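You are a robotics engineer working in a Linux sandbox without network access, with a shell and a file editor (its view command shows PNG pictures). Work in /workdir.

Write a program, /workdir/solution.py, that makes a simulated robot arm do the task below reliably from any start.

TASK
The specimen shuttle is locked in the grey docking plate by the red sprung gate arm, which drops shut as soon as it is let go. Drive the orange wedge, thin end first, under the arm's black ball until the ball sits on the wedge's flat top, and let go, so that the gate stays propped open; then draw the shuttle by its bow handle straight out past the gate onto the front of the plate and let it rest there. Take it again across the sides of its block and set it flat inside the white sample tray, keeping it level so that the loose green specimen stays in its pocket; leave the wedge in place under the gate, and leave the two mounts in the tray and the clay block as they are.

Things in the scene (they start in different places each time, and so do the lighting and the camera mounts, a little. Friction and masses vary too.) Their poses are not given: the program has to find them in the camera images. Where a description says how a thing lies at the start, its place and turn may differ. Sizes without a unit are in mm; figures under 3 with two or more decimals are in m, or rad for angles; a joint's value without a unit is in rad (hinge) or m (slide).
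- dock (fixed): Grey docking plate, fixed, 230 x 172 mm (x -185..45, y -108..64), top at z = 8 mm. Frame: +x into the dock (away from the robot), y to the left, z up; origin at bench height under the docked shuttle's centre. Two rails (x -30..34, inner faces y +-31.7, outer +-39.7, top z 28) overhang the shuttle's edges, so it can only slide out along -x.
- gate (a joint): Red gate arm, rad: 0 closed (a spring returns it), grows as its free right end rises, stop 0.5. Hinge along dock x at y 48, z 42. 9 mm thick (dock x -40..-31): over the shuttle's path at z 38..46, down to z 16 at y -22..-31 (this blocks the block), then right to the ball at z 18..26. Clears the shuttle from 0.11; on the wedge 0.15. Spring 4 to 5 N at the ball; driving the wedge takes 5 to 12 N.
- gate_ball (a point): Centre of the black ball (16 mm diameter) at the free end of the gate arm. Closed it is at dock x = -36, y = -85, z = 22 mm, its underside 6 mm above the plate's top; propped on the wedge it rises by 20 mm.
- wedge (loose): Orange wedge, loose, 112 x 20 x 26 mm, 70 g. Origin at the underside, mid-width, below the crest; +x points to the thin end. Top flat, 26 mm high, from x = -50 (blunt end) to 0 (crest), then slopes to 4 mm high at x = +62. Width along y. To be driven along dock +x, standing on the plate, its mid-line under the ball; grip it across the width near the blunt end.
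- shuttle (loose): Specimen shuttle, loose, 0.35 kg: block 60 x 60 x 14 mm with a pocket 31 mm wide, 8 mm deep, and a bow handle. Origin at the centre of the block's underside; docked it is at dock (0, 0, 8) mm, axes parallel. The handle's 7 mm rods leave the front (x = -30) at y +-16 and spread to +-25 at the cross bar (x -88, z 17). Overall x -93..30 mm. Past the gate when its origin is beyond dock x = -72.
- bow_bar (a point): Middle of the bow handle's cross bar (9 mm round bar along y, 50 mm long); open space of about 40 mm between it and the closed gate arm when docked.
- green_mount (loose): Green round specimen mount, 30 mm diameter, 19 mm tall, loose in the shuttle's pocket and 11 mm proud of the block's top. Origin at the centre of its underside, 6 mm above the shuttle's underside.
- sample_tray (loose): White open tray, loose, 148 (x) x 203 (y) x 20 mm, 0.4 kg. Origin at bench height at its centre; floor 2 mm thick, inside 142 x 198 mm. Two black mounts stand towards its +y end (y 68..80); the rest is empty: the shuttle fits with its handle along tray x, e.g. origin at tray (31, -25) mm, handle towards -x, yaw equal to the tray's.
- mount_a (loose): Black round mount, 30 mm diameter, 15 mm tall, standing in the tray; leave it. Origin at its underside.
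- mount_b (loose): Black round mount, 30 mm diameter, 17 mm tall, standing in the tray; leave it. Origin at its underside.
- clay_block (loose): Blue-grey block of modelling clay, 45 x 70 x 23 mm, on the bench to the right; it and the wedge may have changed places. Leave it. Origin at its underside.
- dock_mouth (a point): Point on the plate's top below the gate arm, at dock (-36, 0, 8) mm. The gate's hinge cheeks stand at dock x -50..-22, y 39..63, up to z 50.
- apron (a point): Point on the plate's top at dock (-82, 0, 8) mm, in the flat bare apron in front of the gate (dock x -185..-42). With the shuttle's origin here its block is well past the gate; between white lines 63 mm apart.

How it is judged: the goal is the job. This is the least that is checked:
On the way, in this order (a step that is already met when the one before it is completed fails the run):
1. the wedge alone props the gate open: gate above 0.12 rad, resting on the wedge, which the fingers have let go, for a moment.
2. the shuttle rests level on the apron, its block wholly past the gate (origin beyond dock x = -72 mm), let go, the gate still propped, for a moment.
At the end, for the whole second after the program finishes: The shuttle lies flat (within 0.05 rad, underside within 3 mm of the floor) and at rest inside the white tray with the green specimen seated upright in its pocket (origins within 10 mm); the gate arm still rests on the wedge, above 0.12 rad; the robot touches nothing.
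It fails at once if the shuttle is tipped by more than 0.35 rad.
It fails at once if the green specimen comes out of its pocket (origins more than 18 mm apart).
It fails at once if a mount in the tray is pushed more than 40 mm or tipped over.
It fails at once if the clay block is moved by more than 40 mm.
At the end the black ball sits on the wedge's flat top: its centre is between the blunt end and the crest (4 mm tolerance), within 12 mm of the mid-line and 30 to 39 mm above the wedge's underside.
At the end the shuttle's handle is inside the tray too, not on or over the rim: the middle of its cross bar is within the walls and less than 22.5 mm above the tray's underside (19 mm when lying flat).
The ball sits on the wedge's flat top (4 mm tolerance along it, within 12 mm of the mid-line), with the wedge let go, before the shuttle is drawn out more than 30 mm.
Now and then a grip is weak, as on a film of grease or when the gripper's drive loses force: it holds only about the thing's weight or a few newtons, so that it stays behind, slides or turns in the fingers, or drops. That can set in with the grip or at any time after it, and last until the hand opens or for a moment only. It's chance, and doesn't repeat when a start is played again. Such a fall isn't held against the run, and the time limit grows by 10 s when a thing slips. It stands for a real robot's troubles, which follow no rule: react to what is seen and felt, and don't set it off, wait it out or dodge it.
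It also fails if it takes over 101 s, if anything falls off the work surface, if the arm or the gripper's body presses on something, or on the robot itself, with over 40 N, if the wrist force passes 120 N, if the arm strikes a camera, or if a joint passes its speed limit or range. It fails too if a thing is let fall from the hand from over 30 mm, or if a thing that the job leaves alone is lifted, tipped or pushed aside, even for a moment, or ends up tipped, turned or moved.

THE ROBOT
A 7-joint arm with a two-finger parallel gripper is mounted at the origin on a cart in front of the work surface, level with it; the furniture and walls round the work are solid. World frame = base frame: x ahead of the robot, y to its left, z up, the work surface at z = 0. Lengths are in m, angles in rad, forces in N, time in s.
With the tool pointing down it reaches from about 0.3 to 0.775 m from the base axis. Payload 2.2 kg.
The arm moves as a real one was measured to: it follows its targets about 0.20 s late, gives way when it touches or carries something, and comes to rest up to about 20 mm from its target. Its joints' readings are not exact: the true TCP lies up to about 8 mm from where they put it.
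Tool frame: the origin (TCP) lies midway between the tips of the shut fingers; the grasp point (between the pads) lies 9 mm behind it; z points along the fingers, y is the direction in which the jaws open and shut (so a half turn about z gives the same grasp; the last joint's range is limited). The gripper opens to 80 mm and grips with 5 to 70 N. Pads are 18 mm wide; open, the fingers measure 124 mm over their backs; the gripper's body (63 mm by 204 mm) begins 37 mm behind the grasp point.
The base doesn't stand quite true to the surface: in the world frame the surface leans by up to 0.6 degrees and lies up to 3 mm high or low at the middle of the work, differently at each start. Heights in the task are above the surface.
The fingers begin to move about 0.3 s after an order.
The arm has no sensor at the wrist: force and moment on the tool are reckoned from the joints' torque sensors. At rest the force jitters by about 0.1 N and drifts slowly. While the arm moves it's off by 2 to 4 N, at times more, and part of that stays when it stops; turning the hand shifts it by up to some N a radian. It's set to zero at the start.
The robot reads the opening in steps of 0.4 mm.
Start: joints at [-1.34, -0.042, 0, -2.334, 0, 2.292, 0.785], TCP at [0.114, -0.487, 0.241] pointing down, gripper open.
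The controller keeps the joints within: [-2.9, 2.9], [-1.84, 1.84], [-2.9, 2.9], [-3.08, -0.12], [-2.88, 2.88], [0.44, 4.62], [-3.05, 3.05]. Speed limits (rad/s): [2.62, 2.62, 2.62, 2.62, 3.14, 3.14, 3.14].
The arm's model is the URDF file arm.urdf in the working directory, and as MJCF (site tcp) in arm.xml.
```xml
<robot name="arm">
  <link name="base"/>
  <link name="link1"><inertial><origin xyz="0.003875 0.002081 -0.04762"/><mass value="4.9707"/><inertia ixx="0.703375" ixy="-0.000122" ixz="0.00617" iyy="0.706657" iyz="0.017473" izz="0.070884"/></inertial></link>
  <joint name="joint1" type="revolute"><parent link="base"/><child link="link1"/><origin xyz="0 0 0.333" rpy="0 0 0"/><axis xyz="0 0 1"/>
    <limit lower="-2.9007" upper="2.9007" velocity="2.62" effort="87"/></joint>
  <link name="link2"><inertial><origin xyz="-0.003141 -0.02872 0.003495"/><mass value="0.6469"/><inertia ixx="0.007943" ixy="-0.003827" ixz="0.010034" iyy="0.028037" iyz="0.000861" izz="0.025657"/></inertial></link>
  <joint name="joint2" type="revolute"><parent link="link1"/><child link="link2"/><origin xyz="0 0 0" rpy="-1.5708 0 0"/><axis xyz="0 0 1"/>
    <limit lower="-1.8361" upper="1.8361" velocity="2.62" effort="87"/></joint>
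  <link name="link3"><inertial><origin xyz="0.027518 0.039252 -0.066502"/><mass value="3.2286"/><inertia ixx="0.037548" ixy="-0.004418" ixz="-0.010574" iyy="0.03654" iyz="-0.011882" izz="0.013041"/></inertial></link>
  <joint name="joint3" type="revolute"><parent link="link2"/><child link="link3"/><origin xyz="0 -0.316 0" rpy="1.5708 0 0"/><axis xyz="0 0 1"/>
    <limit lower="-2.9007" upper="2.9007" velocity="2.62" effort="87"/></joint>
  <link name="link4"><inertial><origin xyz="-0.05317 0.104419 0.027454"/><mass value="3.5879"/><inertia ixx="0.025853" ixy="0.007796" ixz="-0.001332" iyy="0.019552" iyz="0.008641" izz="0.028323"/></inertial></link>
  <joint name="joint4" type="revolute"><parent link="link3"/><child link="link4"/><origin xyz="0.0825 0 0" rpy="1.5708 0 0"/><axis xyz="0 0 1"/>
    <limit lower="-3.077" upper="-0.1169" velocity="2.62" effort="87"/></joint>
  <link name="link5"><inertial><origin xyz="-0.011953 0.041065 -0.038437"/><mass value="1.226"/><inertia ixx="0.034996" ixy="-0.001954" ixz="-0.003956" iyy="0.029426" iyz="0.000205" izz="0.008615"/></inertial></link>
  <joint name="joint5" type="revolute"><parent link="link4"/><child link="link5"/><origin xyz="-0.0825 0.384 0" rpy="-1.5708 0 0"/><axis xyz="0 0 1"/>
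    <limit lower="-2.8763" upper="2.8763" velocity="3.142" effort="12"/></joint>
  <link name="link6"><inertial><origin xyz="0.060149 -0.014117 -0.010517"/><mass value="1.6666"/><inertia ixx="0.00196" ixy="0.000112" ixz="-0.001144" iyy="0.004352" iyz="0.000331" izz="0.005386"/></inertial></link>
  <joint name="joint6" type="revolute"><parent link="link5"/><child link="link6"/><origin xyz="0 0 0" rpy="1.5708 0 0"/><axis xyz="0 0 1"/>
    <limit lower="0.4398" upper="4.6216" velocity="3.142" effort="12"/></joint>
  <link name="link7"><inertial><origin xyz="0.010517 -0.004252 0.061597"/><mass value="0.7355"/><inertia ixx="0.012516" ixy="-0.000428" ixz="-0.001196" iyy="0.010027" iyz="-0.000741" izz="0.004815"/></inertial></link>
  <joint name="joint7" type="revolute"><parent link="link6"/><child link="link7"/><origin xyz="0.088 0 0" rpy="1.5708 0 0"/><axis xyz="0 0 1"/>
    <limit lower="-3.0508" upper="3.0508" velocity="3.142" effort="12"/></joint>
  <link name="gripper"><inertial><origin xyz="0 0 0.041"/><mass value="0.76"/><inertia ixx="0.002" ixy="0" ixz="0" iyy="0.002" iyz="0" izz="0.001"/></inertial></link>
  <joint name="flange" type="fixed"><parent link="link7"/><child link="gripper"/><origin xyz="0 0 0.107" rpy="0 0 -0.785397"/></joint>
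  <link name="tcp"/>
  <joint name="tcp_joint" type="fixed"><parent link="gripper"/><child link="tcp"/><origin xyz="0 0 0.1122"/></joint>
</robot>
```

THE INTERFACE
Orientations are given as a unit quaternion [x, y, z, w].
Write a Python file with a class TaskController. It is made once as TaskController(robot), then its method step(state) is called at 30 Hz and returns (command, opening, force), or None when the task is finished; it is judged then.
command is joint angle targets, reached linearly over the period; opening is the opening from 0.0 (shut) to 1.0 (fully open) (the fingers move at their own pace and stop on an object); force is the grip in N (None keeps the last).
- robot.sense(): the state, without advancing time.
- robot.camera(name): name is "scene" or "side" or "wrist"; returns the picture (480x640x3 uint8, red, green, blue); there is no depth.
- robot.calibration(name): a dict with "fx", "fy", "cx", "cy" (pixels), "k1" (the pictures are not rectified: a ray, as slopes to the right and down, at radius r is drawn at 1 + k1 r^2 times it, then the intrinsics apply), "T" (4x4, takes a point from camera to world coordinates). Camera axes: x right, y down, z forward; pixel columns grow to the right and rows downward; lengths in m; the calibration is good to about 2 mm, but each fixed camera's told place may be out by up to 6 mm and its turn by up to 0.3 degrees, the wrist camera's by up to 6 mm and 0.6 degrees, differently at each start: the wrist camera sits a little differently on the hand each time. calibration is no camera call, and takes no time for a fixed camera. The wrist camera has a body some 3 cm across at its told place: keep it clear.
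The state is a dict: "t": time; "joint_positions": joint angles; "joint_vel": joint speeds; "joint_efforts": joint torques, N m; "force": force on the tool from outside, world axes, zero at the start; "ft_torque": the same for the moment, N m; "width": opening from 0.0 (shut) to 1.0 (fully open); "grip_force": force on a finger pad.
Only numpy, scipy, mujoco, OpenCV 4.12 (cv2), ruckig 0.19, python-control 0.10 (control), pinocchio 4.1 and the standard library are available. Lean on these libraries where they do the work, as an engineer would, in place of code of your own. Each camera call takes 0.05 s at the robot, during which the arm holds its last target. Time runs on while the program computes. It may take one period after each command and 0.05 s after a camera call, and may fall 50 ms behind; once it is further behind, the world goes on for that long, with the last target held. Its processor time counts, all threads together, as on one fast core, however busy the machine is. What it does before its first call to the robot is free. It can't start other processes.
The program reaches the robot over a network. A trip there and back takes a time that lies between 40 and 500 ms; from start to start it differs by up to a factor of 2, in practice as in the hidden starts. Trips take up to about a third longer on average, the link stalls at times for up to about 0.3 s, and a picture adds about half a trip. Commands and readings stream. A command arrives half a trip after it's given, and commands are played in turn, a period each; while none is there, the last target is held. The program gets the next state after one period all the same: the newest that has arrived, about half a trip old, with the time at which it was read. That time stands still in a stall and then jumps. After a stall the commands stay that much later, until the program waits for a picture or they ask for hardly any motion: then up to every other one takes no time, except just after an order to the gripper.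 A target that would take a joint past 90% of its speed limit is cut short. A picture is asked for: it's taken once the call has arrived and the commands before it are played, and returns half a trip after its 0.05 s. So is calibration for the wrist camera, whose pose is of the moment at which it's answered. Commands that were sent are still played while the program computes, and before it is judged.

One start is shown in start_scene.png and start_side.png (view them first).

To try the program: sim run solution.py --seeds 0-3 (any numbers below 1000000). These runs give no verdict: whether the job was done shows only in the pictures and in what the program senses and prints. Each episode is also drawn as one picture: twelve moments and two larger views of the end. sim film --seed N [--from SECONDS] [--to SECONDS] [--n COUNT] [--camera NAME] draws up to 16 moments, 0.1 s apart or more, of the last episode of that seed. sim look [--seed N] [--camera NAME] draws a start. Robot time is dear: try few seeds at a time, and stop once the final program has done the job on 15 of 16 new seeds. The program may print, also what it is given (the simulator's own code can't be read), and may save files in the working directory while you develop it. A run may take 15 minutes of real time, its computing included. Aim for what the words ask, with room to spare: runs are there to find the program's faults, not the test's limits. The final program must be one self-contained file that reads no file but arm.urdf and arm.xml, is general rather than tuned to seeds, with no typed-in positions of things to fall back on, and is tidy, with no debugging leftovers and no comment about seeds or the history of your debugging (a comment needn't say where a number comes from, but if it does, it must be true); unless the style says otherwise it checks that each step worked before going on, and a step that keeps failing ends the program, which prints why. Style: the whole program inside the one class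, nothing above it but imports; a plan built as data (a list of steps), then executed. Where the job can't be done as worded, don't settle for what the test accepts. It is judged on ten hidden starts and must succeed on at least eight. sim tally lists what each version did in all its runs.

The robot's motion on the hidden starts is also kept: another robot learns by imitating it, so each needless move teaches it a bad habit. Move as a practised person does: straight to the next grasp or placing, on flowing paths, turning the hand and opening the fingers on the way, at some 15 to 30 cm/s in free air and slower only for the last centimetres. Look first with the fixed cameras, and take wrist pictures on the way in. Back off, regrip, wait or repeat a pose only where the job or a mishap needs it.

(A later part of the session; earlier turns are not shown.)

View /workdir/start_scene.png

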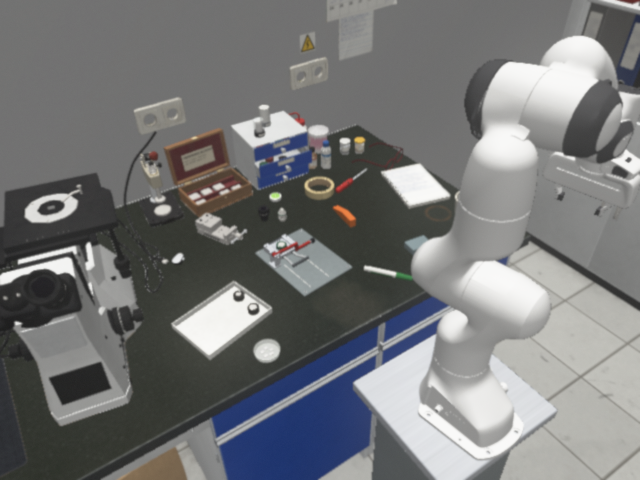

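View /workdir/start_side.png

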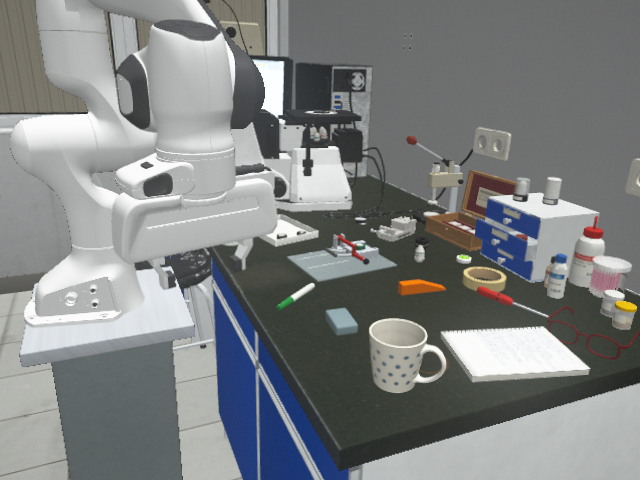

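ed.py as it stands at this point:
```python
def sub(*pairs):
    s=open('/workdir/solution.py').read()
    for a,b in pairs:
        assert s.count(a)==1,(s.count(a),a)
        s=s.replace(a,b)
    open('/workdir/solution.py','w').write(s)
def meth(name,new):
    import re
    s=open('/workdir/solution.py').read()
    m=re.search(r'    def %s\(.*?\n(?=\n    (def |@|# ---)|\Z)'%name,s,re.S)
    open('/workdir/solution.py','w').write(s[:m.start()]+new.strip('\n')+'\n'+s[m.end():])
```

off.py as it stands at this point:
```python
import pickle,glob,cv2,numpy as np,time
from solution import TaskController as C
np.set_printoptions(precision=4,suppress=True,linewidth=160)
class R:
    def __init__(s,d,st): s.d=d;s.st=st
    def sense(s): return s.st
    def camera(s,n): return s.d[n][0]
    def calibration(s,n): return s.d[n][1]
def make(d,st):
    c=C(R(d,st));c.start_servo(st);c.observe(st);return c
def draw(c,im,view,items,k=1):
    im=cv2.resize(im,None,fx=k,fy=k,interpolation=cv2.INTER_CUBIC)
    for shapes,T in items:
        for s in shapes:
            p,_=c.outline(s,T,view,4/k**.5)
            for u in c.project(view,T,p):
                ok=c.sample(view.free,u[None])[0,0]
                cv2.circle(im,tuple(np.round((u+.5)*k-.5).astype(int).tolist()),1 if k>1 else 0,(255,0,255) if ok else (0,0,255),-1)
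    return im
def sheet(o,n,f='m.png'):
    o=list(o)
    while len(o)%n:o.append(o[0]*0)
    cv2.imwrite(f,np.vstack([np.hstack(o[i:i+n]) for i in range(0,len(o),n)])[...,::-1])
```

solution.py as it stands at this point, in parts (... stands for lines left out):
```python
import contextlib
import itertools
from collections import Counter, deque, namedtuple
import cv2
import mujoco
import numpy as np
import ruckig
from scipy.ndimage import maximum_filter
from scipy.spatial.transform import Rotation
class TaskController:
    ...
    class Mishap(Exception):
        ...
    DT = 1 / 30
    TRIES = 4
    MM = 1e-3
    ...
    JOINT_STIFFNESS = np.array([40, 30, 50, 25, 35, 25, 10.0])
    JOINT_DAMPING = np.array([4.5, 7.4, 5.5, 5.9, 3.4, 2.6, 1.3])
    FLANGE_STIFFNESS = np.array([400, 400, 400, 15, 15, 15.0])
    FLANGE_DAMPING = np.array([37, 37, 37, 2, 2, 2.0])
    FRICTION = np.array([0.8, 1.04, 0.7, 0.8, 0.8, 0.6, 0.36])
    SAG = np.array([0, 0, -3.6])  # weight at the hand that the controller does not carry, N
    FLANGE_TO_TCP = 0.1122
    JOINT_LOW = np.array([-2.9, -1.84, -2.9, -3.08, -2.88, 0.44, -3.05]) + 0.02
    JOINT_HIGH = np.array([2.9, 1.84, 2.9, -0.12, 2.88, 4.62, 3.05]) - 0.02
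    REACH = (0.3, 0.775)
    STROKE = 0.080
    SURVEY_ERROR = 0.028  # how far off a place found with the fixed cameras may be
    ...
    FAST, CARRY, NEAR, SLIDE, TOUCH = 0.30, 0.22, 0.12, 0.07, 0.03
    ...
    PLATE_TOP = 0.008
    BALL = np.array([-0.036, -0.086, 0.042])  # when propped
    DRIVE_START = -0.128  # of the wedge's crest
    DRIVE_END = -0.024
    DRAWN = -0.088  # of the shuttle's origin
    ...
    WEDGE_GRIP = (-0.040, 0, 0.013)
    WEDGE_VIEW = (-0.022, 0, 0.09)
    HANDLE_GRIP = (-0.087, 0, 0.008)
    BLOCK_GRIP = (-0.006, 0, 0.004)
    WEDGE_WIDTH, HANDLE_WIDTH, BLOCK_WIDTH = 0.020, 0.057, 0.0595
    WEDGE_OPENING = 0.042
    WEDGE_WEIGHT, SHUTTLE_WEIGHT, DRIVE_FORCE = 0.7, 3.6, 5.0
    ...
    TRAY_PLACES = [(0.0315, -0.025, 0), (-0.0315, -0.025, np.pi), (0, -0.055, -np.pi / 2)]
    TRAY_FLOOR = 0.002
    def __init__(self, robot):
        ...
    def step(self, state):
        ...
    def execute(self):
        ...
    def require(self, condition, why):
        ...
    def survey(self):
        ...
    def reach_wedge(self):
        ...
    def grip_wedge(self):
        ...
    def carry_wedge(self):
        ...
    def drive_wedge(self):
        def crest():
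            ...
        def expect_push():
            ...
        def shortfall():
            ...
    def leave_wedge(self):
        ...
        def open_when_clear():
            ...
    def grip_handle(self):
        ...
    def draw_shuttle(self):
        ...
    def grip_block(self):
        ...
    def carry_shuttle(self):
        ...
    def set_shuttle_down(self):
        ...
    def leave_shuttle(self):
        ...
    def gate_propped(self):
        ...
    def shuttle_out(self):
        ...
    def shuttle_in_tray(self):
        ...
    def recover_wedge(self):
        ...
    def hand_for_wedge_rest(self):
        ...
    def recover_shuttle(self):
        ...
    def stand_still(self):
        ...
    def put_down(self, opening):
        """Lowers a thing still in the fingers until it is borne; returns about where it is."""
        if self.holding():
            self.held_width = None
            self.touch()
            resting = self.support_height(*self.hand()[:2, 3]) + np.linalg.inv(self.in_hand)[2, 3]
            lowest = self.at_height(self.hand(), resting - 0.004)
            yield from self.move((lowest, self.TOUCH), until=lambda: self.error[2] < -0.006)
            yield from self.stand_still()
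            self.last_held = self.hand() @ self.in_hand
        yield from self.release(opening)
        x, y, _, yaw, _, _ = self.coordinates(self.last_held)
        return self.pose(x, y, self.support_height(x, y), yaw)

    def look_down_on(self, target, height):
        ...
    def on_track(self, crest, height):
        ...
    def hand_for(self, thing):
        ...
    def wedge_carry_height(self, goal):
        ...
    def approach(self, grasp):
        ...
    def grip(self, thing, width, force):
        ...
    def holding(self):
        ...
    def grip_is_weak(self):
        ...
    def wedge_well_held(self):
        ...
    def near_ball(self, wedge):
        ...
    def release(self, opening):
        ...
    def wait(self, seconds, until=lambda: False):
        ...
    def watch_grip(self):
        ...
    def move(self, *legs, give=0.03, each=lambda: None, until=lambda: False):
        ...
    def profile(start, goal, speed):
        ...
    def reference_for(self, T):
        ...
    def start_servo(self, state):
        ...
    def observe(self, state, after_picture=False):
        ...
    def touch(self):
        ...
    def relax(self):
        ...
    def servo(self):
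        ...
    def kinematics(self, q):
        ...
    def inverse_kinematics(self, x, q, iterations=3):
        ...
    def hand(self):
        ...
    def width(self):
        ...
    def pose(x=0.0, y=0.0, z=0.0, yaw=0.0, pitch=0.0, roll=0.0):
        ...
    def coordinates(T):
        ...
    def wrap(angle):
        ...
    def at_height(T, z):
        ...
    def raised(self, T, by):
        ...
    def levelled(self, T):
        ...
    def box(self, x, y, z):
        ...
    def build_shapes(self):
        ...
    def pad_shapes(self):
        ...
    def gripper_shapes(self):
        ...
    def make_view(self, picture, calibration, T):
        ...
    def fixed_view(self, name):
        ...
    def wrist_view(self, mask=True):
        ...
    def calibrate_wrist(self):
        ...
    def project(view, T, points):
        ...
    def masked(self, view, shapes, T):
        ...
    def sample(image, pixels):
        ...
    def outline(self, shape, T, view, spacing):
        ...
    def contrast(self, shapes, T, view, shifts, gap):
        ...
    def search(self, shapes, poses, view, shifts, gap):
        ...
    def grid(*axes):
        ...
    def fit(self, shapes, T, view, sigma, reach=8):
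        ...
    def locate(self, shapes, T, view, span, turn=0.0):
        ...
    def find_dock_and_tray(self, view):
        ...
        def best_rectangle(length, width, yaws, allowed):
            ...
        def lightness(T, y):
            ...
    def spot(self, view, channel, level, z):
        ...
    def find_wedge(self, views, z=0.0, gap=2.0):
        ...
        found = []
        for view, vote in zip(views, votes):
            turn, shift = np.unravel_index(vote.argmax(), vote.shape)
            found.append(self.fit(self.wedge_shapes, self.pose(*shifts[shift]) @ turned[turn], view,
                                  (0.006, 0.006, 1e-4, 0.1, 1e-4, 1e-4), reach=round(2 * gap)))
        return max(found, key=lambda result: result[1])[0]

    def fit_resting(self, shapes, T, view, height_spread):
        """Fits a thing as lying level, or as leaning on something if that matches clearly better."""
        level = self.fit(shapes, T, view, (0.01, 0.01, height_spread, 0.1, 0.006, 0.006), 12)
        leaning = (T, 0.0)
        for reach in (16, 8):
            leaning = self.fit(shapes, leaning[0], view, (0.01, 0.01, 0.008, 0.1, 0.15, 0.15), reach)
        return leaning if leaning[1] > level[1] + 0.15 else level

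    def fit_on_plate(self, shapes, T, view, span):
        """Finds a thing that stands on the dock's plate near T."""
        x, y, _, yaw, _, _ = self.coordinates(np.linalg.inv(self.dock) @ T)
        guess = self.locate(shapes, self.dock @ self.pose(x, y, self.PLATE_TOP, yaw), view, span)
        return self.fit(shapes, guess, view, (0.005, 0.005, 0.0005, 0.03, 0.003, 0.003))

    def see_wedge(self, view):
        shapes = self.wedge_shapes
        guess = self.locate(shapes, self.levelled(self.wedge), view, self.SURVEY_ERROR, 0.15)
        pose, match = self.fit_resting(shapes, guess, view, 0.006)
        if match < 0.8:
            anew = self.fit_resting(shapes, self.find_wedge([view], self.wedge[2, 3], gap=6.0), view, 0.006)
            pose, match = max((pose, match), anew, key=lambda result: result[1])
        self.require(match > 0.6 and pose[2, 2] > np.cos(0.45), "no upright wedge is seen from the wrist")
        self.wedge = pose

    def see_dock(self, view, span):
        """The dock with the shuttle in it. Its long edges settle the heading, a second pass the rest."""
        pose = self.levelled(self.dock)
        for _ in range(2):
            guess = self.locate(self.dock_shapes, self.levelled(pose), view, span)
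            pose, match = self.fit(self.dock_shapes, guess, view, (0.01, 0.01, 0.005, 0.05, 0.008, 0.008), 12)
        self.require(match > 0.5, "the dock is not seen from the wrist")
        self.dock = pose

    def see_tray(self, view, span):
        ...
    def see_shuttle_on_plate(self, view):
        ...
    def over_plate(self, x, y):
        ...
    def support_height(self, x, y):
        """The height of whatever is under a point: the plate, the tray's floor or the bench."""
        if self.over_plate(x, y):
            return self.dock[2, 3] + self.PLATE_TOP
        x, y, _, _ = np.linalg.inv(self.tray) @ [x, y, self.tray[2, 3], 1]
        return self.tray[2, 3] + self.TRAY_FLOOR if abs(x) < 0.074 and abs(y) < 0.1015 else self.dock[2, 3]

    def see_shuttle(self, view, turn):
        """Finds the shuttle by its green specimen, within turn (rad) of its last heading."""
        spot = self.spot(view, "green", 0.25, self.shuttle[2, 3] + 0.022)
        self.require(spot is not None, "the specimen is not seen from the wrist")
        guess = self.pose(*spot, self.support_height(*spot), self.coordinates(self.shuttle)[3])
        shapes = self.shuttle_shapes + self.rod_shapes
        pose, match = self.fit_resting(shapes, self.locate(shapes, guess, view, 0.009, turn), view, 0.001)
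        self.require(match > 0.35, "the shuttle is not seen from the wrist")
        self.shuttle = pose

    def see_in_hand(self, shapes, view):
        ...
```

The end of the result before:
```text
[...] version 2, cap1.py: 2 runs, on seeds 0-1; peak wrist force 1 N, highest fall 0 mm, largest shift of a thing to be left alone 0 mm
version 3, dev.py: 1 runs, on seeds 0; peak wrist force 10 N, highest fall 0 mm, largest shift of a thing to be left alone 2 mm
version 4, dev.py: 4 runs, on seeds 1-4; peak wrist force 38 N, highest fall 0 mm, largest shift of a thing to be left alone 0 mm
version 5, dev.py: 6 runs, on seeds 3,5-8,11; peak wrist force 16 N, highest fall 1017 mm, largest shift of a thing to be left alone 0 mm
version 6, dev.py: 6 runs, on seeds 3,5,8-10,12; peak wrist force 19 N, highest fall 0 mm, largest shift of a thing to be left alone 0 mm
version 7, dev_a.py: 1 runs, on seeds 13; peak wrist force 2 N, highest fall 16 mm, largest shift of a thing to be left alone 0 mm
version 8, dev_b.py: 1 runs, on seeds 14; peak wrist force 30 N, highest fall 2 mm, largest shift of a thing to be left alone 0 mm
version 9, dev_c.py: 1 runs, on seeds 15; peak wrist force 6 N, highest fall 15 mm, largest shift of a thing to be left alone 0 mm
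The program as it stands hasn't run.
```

```bash
cd /workdir && python show.py data/r1799222155.771.pkl | head -80; ls data | tail -30
```

View /workdir/start_scene.png

```text
data/r1799222155.771.pkl 0.3549999999999999
1.3 survey 4 light [  110.8211  -482.8559   240.5612 -1339.032      6.7006     2.3561] 0.87
1.3 survey 1 solid [595.4157 227.1888   4.1127 970.7595  -0.0001  -0.0003] 1.0
1.3 survey 1 light [ 617.1483 -131.0555    5.0513   83.7424   -0.0002    0.0003] 0.93
1.3 survey 1 orange [ 377.9944 -363.498     0.     1745.3293    0.        0.    ] 0.0
1.3 survey 1 orange [ 374.0574 -361.8032    0.0006 1788.4966    0.0001   -0.    ] 1.0
4.4 reach wedge 1 orange [ 378.0104 -365.4245    5.0513 1804.1532   -0.3831   -2.5067] 0.99
4.4 reach wedge 1 orange [ 378.1342 -365.4112    5.2954 1802.2268  -32.5968  -11.2862] 1.0
4.4 reach wedge 1 orange [ 378.135  -365.3936    5.4096 1801.69    -36.8894  -10.5058] 0.99
9.5 carry wedge 1 orange [ 496.2198 -227.3792   25.868    73.8679    0.4488    1.1935] 1.0
9.5 carry wedge 5 light [ 614.8428 -138.7483    4.6184   92.0448  -19.8376  -13.8521] 0.98
9.5 carry wedge 5 light [ 614.8389 -138.7454    4.6093   92.0735  -19.7912  -13.9194] 0.98
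14.2 leave wedge 5 light [ 614.9336 -139.8522    3.0864   90.306    -6.1856  -19.7012] 0.88
14.2 leave wedge 5 light [ 614.932  -139.8513    3.0806   90.3061   -6.1059  -19.7415] 0.87
14.2 leave wedge 1 orange [ 593.3466 -228.4009   12.6469   75.8824   -6.4457  -19.6463] 0.17
16.6 recover 1 orange [ 556.169  -233.1744    9.9914   65.7655    0.2109    0.9237] 0.63
16.6 recover 1 orange [ 560.473  -232.3536    9.3384   66.3841   83.3786   29.8386] 0.58
16.6 recover 1 orange [ 558.1744 -232.6423    9.2338   69.5394  119.8296   23.9308] 0.6
16.6 recover 1 orange [  525.9188  -235.2593    12.6456 -3077.2477     0.        -0.0003] 0.77
16.6 recover 1 orange [  525.4193  -235.2643    11.8668 -3076.1624    -0.2198    -0.5784] 0.81
16.6 recover 1 orange [  525.6529  -234.2348    11.8723 -3084.7569    -9.6846   -39.8577] 0.83
16.6 recover 1 orange [  525.5402  -234.1526    11.6077 -3086.2492   -12.0928   -42.3074] 0.82
23.3 recover 1 orange [ 506.2652 -209.9573   62.395  2473.9585    2.2735   -2.0613] 0.58
23.3 recover 1 orange [ 505.5763 -209.2714   64.6182 2474.943   -47.9412   -1.6309] 0.56
23.3 recover 1 orange [ 517.9441 -218.8482   64.1146 2449.5458 -407.5592   -0.3717] 0.92
30.1 recover 1 orange [ 481.1749 -236.9164    1.4561  216.6878   -0.0618   -0.1873] 0.75
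30.1 recover 1 orange [ 482.3421 -238.2545   11.7363  167.6576 -419.8559  -11.0949] 0.99
30.1 recover 1 orange [ 482.6196 -238.2423   13.6997  162.9902 -449.3513    2.2725] 0.98
35.0 carry wedge 1 orange [ 495.9026 -230.9088   30.3018  127.8222   -6.0016  -14.9324] 0.6
35.0 carry wedge 1 orange [ 497.5207 -231.0944   34.5452  122.1151  -95.0504  -14.5946] 0.86
35.0 carry wedge 1 orange [ 486.3184 -232.4615   33.3924  106.7729 -240.6276  -18.1914] 0.71
35.0 carry wedge 5 light [ 615.2549 -139.8073    3.4865   91.2387  -12.9681  -13.3471] 0.97
35.0 carry wedge 5 light [ 615.2595 -139.8141    3.4941   91.1597  -12.9926  -13.2512] 0.97
36.0 recover 1 orange [ 497.634  -231.2185   34.0939  121.9877  -96.6191  -14.283 ] 0.86
36.0 recover 1 orange [ 497.0239 -231.2916   34.0846  120.4774 -106.9498  -13.8539] 0.86
36.0 recover 1 orange [ 495.9241 -231.4217   33.9709  118.7854 -121.9651  -16.0303] 0.86
40.7 recover 1 orange [ 499.1544 -239.9581    1.2793  142.564     0.1567   -1.3416] 0.69
40.7 recover 1 orange [ 500.083  -241.2943   10.5389  108.5423 -411.6912  -30.5516] 0.99
40.7 recover 1 orange [ 500.2672 -241.277    11.9804  106.1592 -435.5308  -22.9266] 0.99
44.8 recover 1 orange [ 496.5835 -240.4332   13.2182   82.1297 -423.6378   -5.1088] 0.88
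44.8 recover 1 orange [ 495.8414 -240.4715   12.9938   78.6842 -439.3087   -3.2987] 0.87
44.8 recover 1 orange [ 495.9328 -240.4773   12.8971   80.9701 -434.9542   -4.9798] 0.87
49.3 recover 1 orange [ 494.8529 -238.7903    1.3928  143.0283   -0.0561   -0.2732] 0.72
49.3 recover 1 orange [ 495.8625 -240.0636   11.7274   90.2353 -427.7002   -1.2087] 0.99
49.3 recover 1 orange [ 496.1574 -240.0878   13.8204   85.3989 -459.6345   11.038 ] 0.98
53.6 recover 1 orange [  504.1228  -241.0171     5.7962 -3044.8265    -0.0768     1.1377] 0.85
53.6 recover 1 orange [  504.5018  -240.2185    11.9698 -3047.5696    17.4337    49.8651] 0.93
53.6 recover 1 orange [  504.4812  -240.21      12.064  -3047.5646    18.0766    50.8938] 0.93
59.5 carry wedge 1 orange [ 496.5635 -237.3557   29.9172   57.6028  -15.2158  -12.5185] 0.91
59.5 carry wedge 5 light [ 616.1976 -138.6099    4.8719   94.7201  -11.9639   -4.356 ] 0.96
59.5 carry wedge 5 light [ 616.1977 -138.6136    4.8783   94.6765  -11.9823   -4.2095] 0.96
64.3 leave wedge 5 light [ 614.8283 -140.0301    3.1216   88.9775  -11.1162  -16.8481] 0.83
64.3 leave wedge 5 light [ 614.8243 -140.0348    3.1127   88.9286  -11.1135  -16.8145] 0.83
64.3 leave wedge 1 orange [ 604.675  -226.8151   12.4329   83.1015  -11.6101  -16.9769] 0.79
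64.3 leave wedge 2 light [ 615.0305 -139.6532   11.6735   89.447    -9.903   -16.8968] 0.93
68.6 draw shuttle 2 green [ 525.3664 -145.656    11.7251  109.8971  -11.0878  -14.2266] 1.0
73.7 recover 7 light [ 525.7175 -143.8986   11.1065  101.1473   -3.035     2.0897] 0.64
73.7 recover 7 light [ 525.7538 -143.5132   11.2853   99.0413  -10.6243   38.1887] 0.69
73.7 recover 7 light [ 525.7705 -143.4941   11.292   102.1292   -9.3419   40.0234] 0.67
73.7 recover 2 green [ 525.7384 -144.2226   10.6071  111.6669  -10.4428  -16.5278] 0.98
79.1 carry shuttle 3 light [ 639.3187  196.6871   40.2839 -599.9319   -2.1101    0.2571] 0.98
79.1 carry shuttle 1 solid [596.8006 219.179    3.1162 970.3785  -0.0107  -4.2257] 0.92
82.9 leave shuttle 1 solid [598.3149 218.1116   2.9291 970.9185  -1.1431 -12.3727] 0.97
82.9 leave shuttle 7 light [ 644.7016  186.9095    5.0753 -602.6939   -8.1722    3.5324] 0.87
82.9 leave shuttle 7 light [ 645.0002  186.9635    5.8921 -603.9294  -26.4212   29.3038] 0.9
82.9 leave shuttle 7 light [ 645.0057  186.9652    5.8985 -603.9346  -26.6341   29.6854] 0.9
f1799220090.293.pkl
f1799220090.418.pkl
f1799220090.506.pkl
f1799220091.296.pkl
f1799220094.485.pkl
f1799220094.540.pkl
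f1799220094.815.pkl
f1799220095.691.pkl
f1799220098.878.pkl
f1799220098.978.pkl
f1799220099.270.pkl
f1799220099.989.pkl
r1799221853.693.pkl
r1799221858.496.pkl
r1799221860.964.pkl
r1799221869.212.pkl
r1799221878.977.pkl
r1799221887.617.pkl
r1799222057.410.pkl
r1799222155.771.pkl
r1799222192.168.pkl
s1799220227.289.pkl
s1799220227.334.pkl
```

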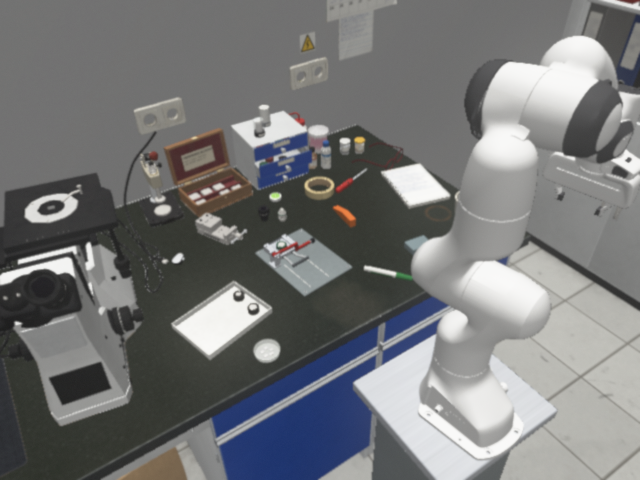

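View /workdir/m.png

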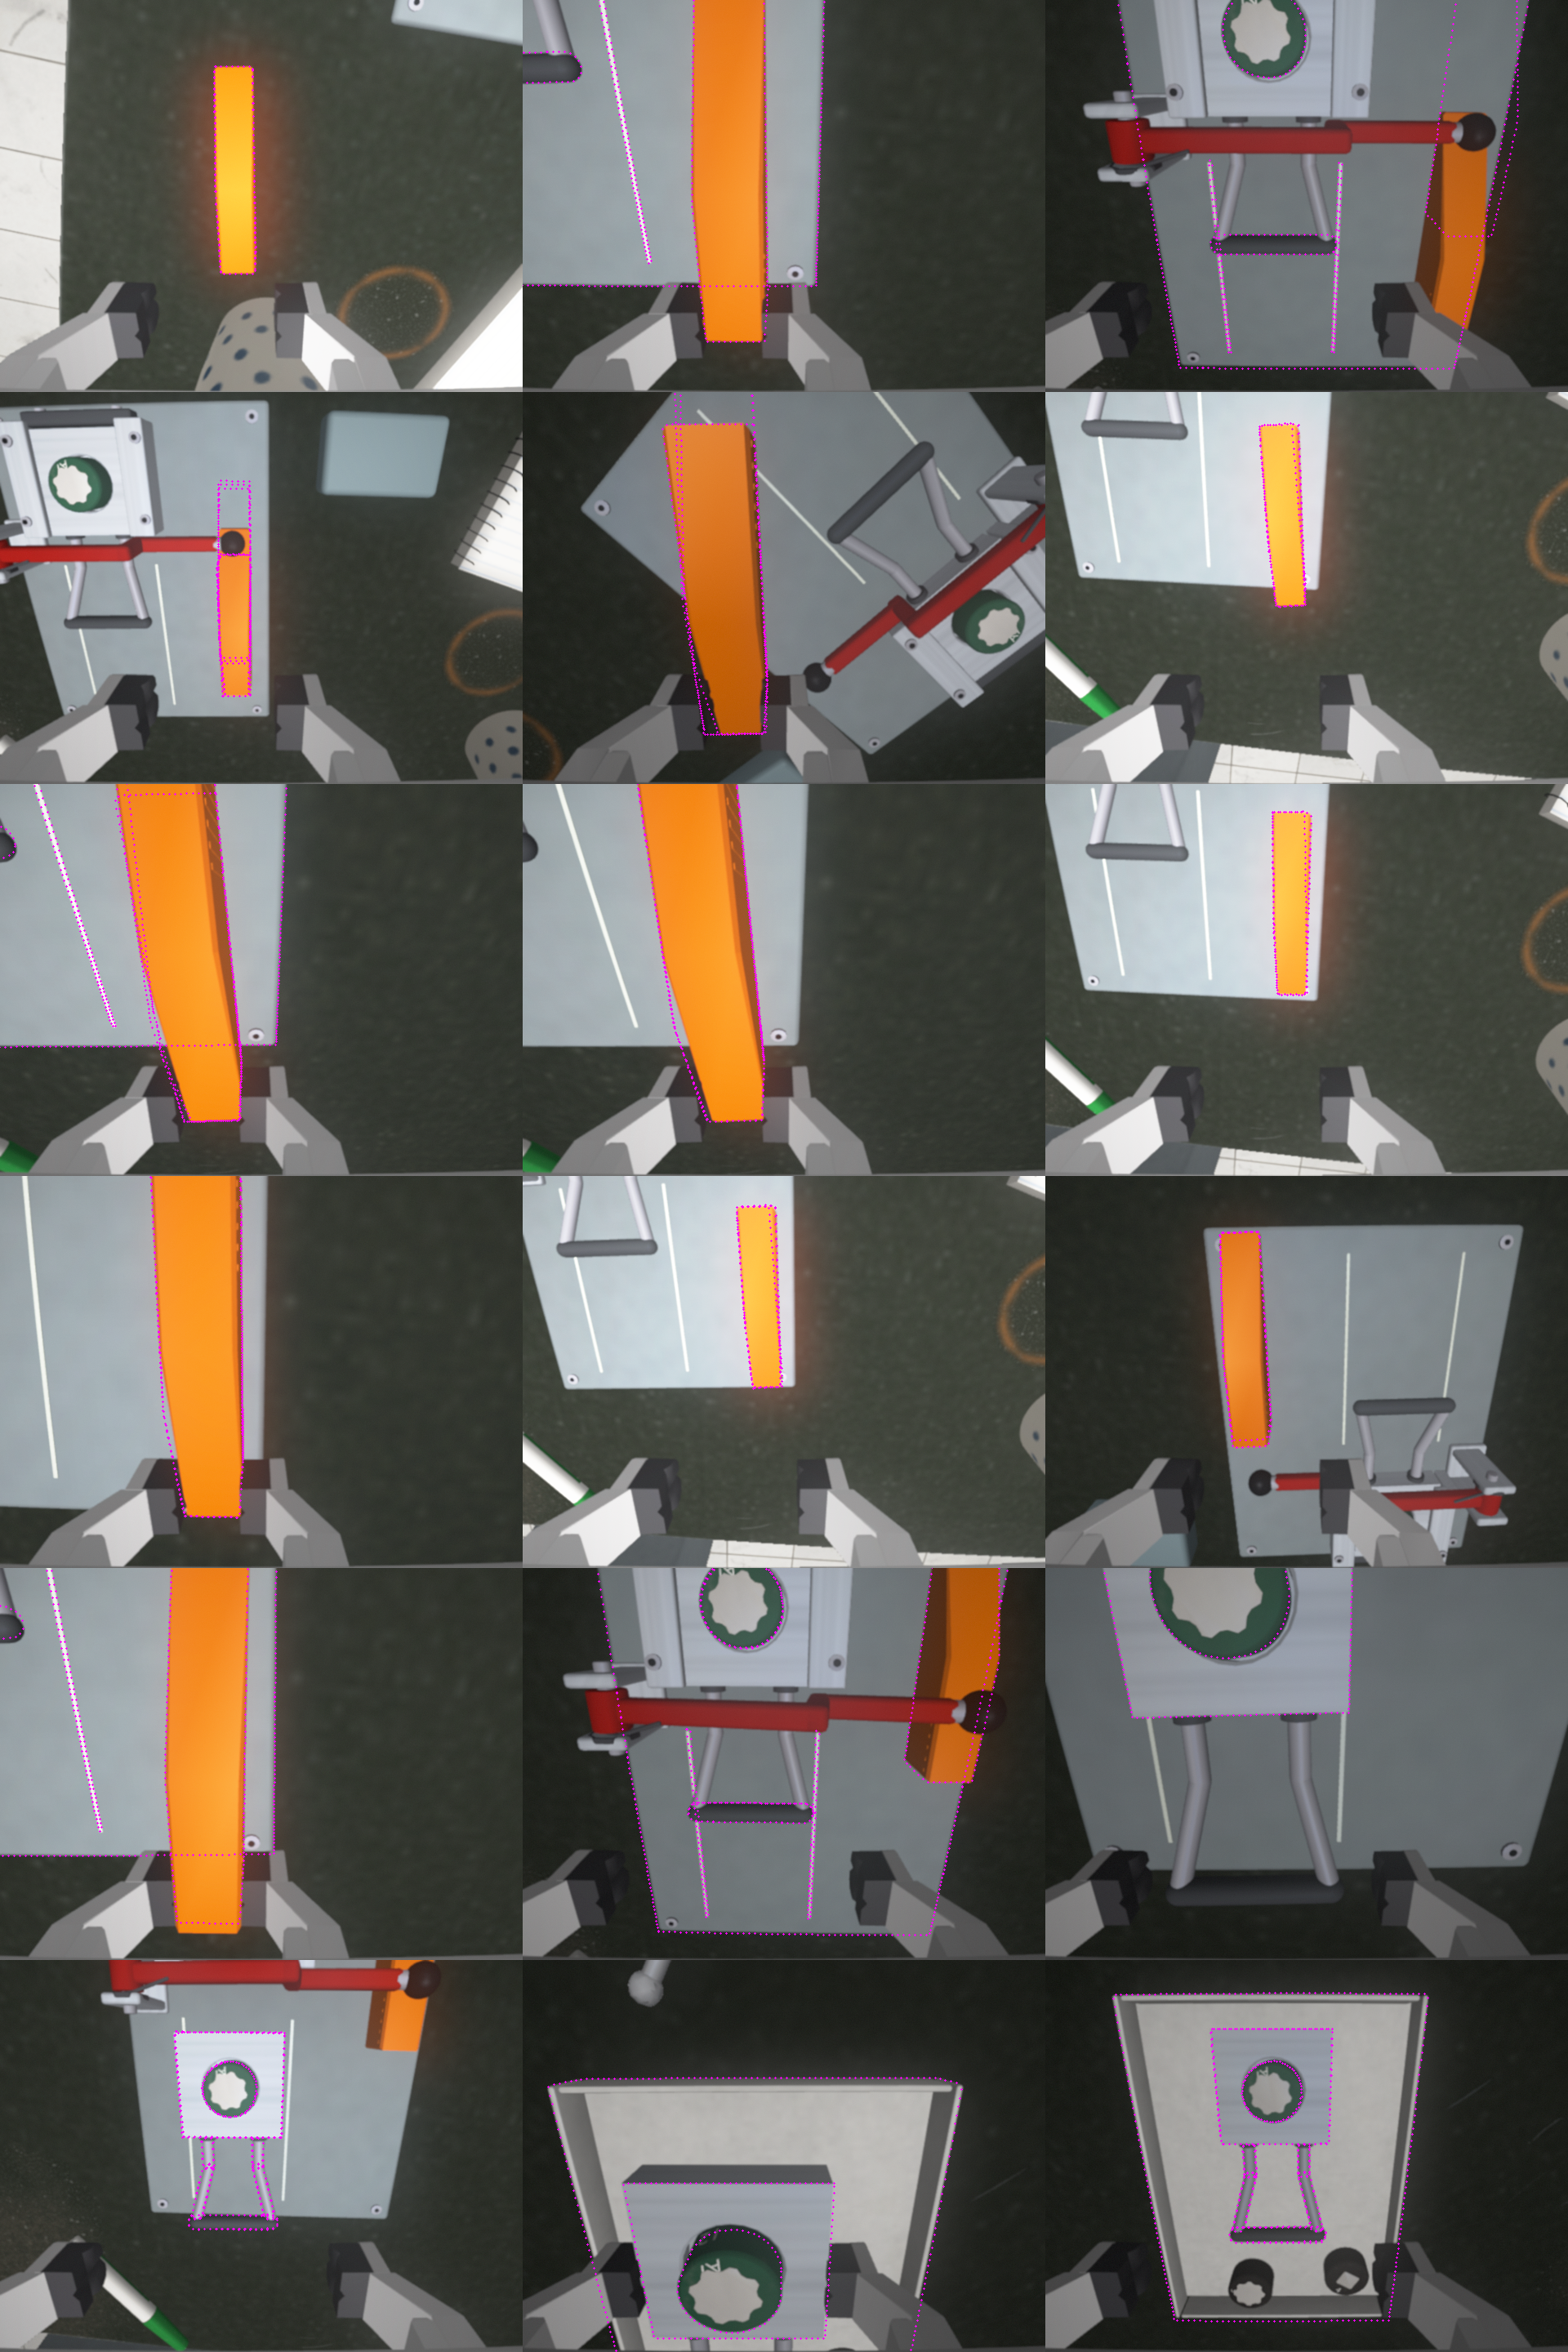

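```bash
cd /workdir && cat > e.py <<'E'
from ed import *
meth('fit_resting','''
    def fit_resting(self, shapes, T, view, height_spread, steepest):
        """Fits a thing as lying level, or as leaning on something if that matches clearly better."""
        level = self.fit(shapes, T, view, (0.01, 0.01, height_spread, 0.1, 0.006, 0.006), 12)
        leaning = (T, 0.0)
        for reach in (16, 8):
            leaning = self.fit(shapes, leaning[0], view, (0.01, 0.01, 0.008, 0.1, 0.15, 0.15), reach)
        return leaning if leaning[1] > level[1] + 0.15 and leaning[0][2, 2] > np.cos(steepest) else level
''')
meth('see_wedge','''
    def see_wedge(self, view):
        """From above its ends look alike: the wedge keeps its heading unless the reverse fits clearly better."""
        def fitted(guess, span, turn):
            guess = self.locate(self.wedge_shapes, self.resting(guess), view, span, turn)
            return self.fit_resting(self.wedge_shapes, guess, view, 0.006, 0.25)

        results = [fitted(self.wedge, self.SURVEY_ERROR, 0.15)]
        if results[0][1] < 0.9:
            found = self.find_wedge([view], self.wedge[2, 3], gap=6.0)
            results += [fitted(guess, 0.016, 0.05) for guess in (found, found @ self.pose(0.012, yaw=np.pi))]
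        pose, match = max(results, key=lambda result: result[1] + 0.08 * (result[0][:3, 0] @ self.wedge[:3, 0] > 0))
        self.require(match > 0.7, "no upright wedge is seen from the wrist")
        self.wedge = pose
''')
sub(('''        x, y, _, yaw, _, _ = self.coordinates(self.last_held)
        return self.pose(x, y, self.support_height(x, y), yaw)
''','''        return self.resting(self.last_held)
'''),
('''    def see_shuttle(self, view, turn):''','''    def resting(self, T):
        """The pose set level on whatever is under it."""
        return self.at_height(self.levelled(T), self.support_height(*T[:2, 3]))

    def see_shuttle(self, view, turn):'''),
("guess = self.pose(*spot, self.support_height(*spot), self.coordinates(self.shuttle)[3])","guess = self.resting(self.pose(*spot, yaw=self.coordinates(self.shuttle)[3]))"),
("view, 0.009, turn), view, 0.001)","view, 0.009, turn), view, 0.001, 0.4)"))
E
python e.py; cat > t13.py <<'E'
from off import *
import sys
# replay every wedge sighting (not in hand) in the logs, with right and reversed priors
for f in sorted(glob.glob('data/r*')+glob.glob('old/r*')):
    try: log,pics,cal,mount=pickle.load(open(f,'rb'))
    except Exception as e: continue
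    c=C(None);c.lens=cal['wrist'];c.mount=mount
    sv=[x for p in pics for x in p[3] if x[0]=='survey' and len(x[1])==1]
    try:
        c.tray=[x for x in sv if x[1][0][1]=='solid'][0][3][0];c.dock=[x for x in sv if x[1][0][1]=='light'][0][3][0]
    except Exception: continue
    for n,im,st,fits in pics:
        if n!='wrist' or not fits or fits[0][1][0][1]!='orange' or fits[0][0] not in('reach wedge','recover') or st['width']<.4: continue
        c.state=st;v=c.masked(c.make_view(im,cal[n],fits[0][4]),c.gripper_shapes(),c.hand())
        out=[]
        for flip in (0,1):
            c.wedge=fits[0][2]@(c.pose(0.012,yaw=np.pi) if flip else np.eye(4))
            ms=[];fr=C.fit_resting
            c.fit_resting=lambda *a:(ms.append(fr(c,*a)),ms[-1])[1]
            t=time.time()
            try: c.see_wedge(v);r=(c.coordinates(c.wedge)*1e3).round().astype(int)
            except c.Mishap as e: r=e
            out.append(f'{r} {[round(float(m[1]),2) for m in ms]} {time.time()-t:.2f}')
        print(f[-11:],round(st['t']),fits[0][0][:5],' | '.join(out))
E
python t13.py
```

```text
853.693.pkl 4 reach [ 520 -208    3 -416    0   -5] [0.91] 0.03 | [ 519 -208    8 -421   -1    0] [0.66, 0.9, 0.66] 0.18
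858.496.pkl 4 reach [ 489 -244    1 2576    0    2] [1.0] 0.03 | [ 489 -244    1 2576    0    1] [0.61, 1.0, 0.6] 0.18
860.964.pkl 5 reach [  642  -259     5 -1124    -1     1] [0.91] 0.03 | [  642  -259     5 -1124    -1     1] [0.61, 0.91, 0.61] 0.21
869.212.pkl 4 reach [  494  -184     5 -2214    -1    -4] [0.99] 0.03 | [  494  -184     5 -2214    -1    -4] [0.65, 0.99, 0.68] 0.20
869.212.pkl 17 recov [450 -46  11  66   0  -1] [1.0] 0.03 | [450 -46  11  66   0  -1] [0.68, 1.0, 0.68] 0.17
878.977.pkl 4 reach [  519  -309     5 -1764    -1     1] [0.99] 0.03 | [  519  -309     5 -1764    -1     1] [0.57, 0.99, 0.56] 0.21
887.617.pkl 4 reach [ 554 -215    8 2610    0    2] [0.96] 0.03 | [ 554 -215    8 2610    0    2] [0.58, 0.97, 0.59] 0.19
057.410.pkl 4 reach [ 613 -256    5 -155    0   -5] [0.97] 0.03 | [ 613 -256    5 -155    0   -5] [0.62, 0.96, 0.6] 0.21
057.410.pkl 11 recov no upright wedge is seen from the wrist [0.56, 0.55, 0.53] 0.18 | no upright wedge is seen from the wrist [0.52, 0.55, 0.53] 0.18
057.410.pkl 13 recov no upright wedge is seen from the wrist [0.48, 0.48, 0.54] 0.19 | no upright wedge is seen from the wrist [0.45, 0.48, 0.54] 0.20
057.410.pkl 15 recov no upright wedge is seen from the wrist [0.52, 0.51, 0.32] 0.17 | no upright wedge is seen from the wrist [0.52, 0.51, 0.32] 0.17
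057.410.pkl 17 recov no upright wedge is seen from the wrist [0.53, 0.51, 0.53] 0.19 | no upright wedge is seen from the wrist [0.5, 0.51, 0.53] 0.18
057.410.pkl 19 recov no upright wedge is seen from the wrist [0.54, 0.28, 0.54] 0.16 | no upright wedge is seen from the wrist [0.52, 0.28, 0.54] 0.16
057.410.pkl 21 recov no upright wedge is seen from the wrist [0.54, 0.51, 0.54] 0.18 | no upright wedge is seen from the wrist [0.51, 0.51, 0.54] 0.19
155.771.pkl 4 reach [ 378 -365    5 1804    0   -2] [0.99] 0.03 | [ 378 -365    5 1804    0   -2] [0.57, 0.62, 0.99] 0.19
155.771.pkl 17 recov [ 531 -235   12   76   -1   -1] [0.97] 0.02 | [ 531 -235   12   76   -1   -1] [0.67, 0.81, 0.97] 0.16
155.771.pkl 30 recov [  489  -237    13 -2972     1     2] [0.75, 0.99, 0.75] 0.18 | [  489  -237    13 -2972     1     2] [0.99] 0.03
155.771.pkl 41 recov [  506  -240    12 -3039     2     0] [0.62, 0.99, 0.69] 0.18 | [  506  -240    12 -3039     2     0] [0.99] 0.02
155.771.pkl 49 recov [  502  -239    12 -3048     1     2] [0.72, 0.99, 0.72] 0.17 | [  502  -239    12 -3048     1     2] [0.99] 0.02
155.771.pkl 54 recov [  504  -241     8 -3045     0     4] [0.86, 0.61, 0.85] 0.19 | [  508  -241     7 -3042    -1     2] [0.6, 0.61, 0.85] 0.20
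192.168.pkl 4 reach [  436  -163     1 -2055   -76    68] [0.96] 0.03 | [  436  -163     1 -2054   -76    68] [0.57, 0.96, 0.59] 0.21
192.168.pkl 11 recov [ 487   23   10 -202    0    2] [1.0] 0.03 | [ 487   23   10 -202    0    2] [0.66, 1.0, 0.66] 0.15
474.804.pkl 4 reach [ 520 -205    4 -419    0   -1] [0.98] 0.03 | [ 520 -205    4 -419    0   -1] [0.69, 0.98, 0.68] 0.19
490.425.pkl 4 reach [ 511 -225    4 2407   -1    1] [1.0] 0.03 | [ 511 -225    4 2407   -1    1] [0.62, 1.0, 0.63] 0.20
496.798.pkl 4 reach [ 488 -247   -1 2575   -1    2] [1.0] 0.03 | [ 488 -247   -1 2575   -1    2] [0.65, 1.0, 0.65] 0.20
502.147.pkl 4 reach [ 533 -300    2 2322   -1    2] [0.99] 0.03 | [ 533 -300    2 2322   -1    2] [0.63, 0.99, 0.64] 0.20
502.147.pkl 12 recov [501 -40  13 -83  -2   4] [0.94] 0.03 | [501 -40  13 -83  -2   4] [0.66, 0.67, 0.94] 0.22
505.402.pkl 5 reach [  495  -183     5 -2214     1    -4] [0.99] 0.03 | [  495  -183     5 -2214     1    -4] [0.64, 0.64, 0.99] 0.21
514.795.pkl 4 reach [ 423 -312    1 2797   -1    1] [1.0] 0.03 | [ 423 -312    2 2797   -1    1] [0.63, 1.0, 0.63] 0.19
```

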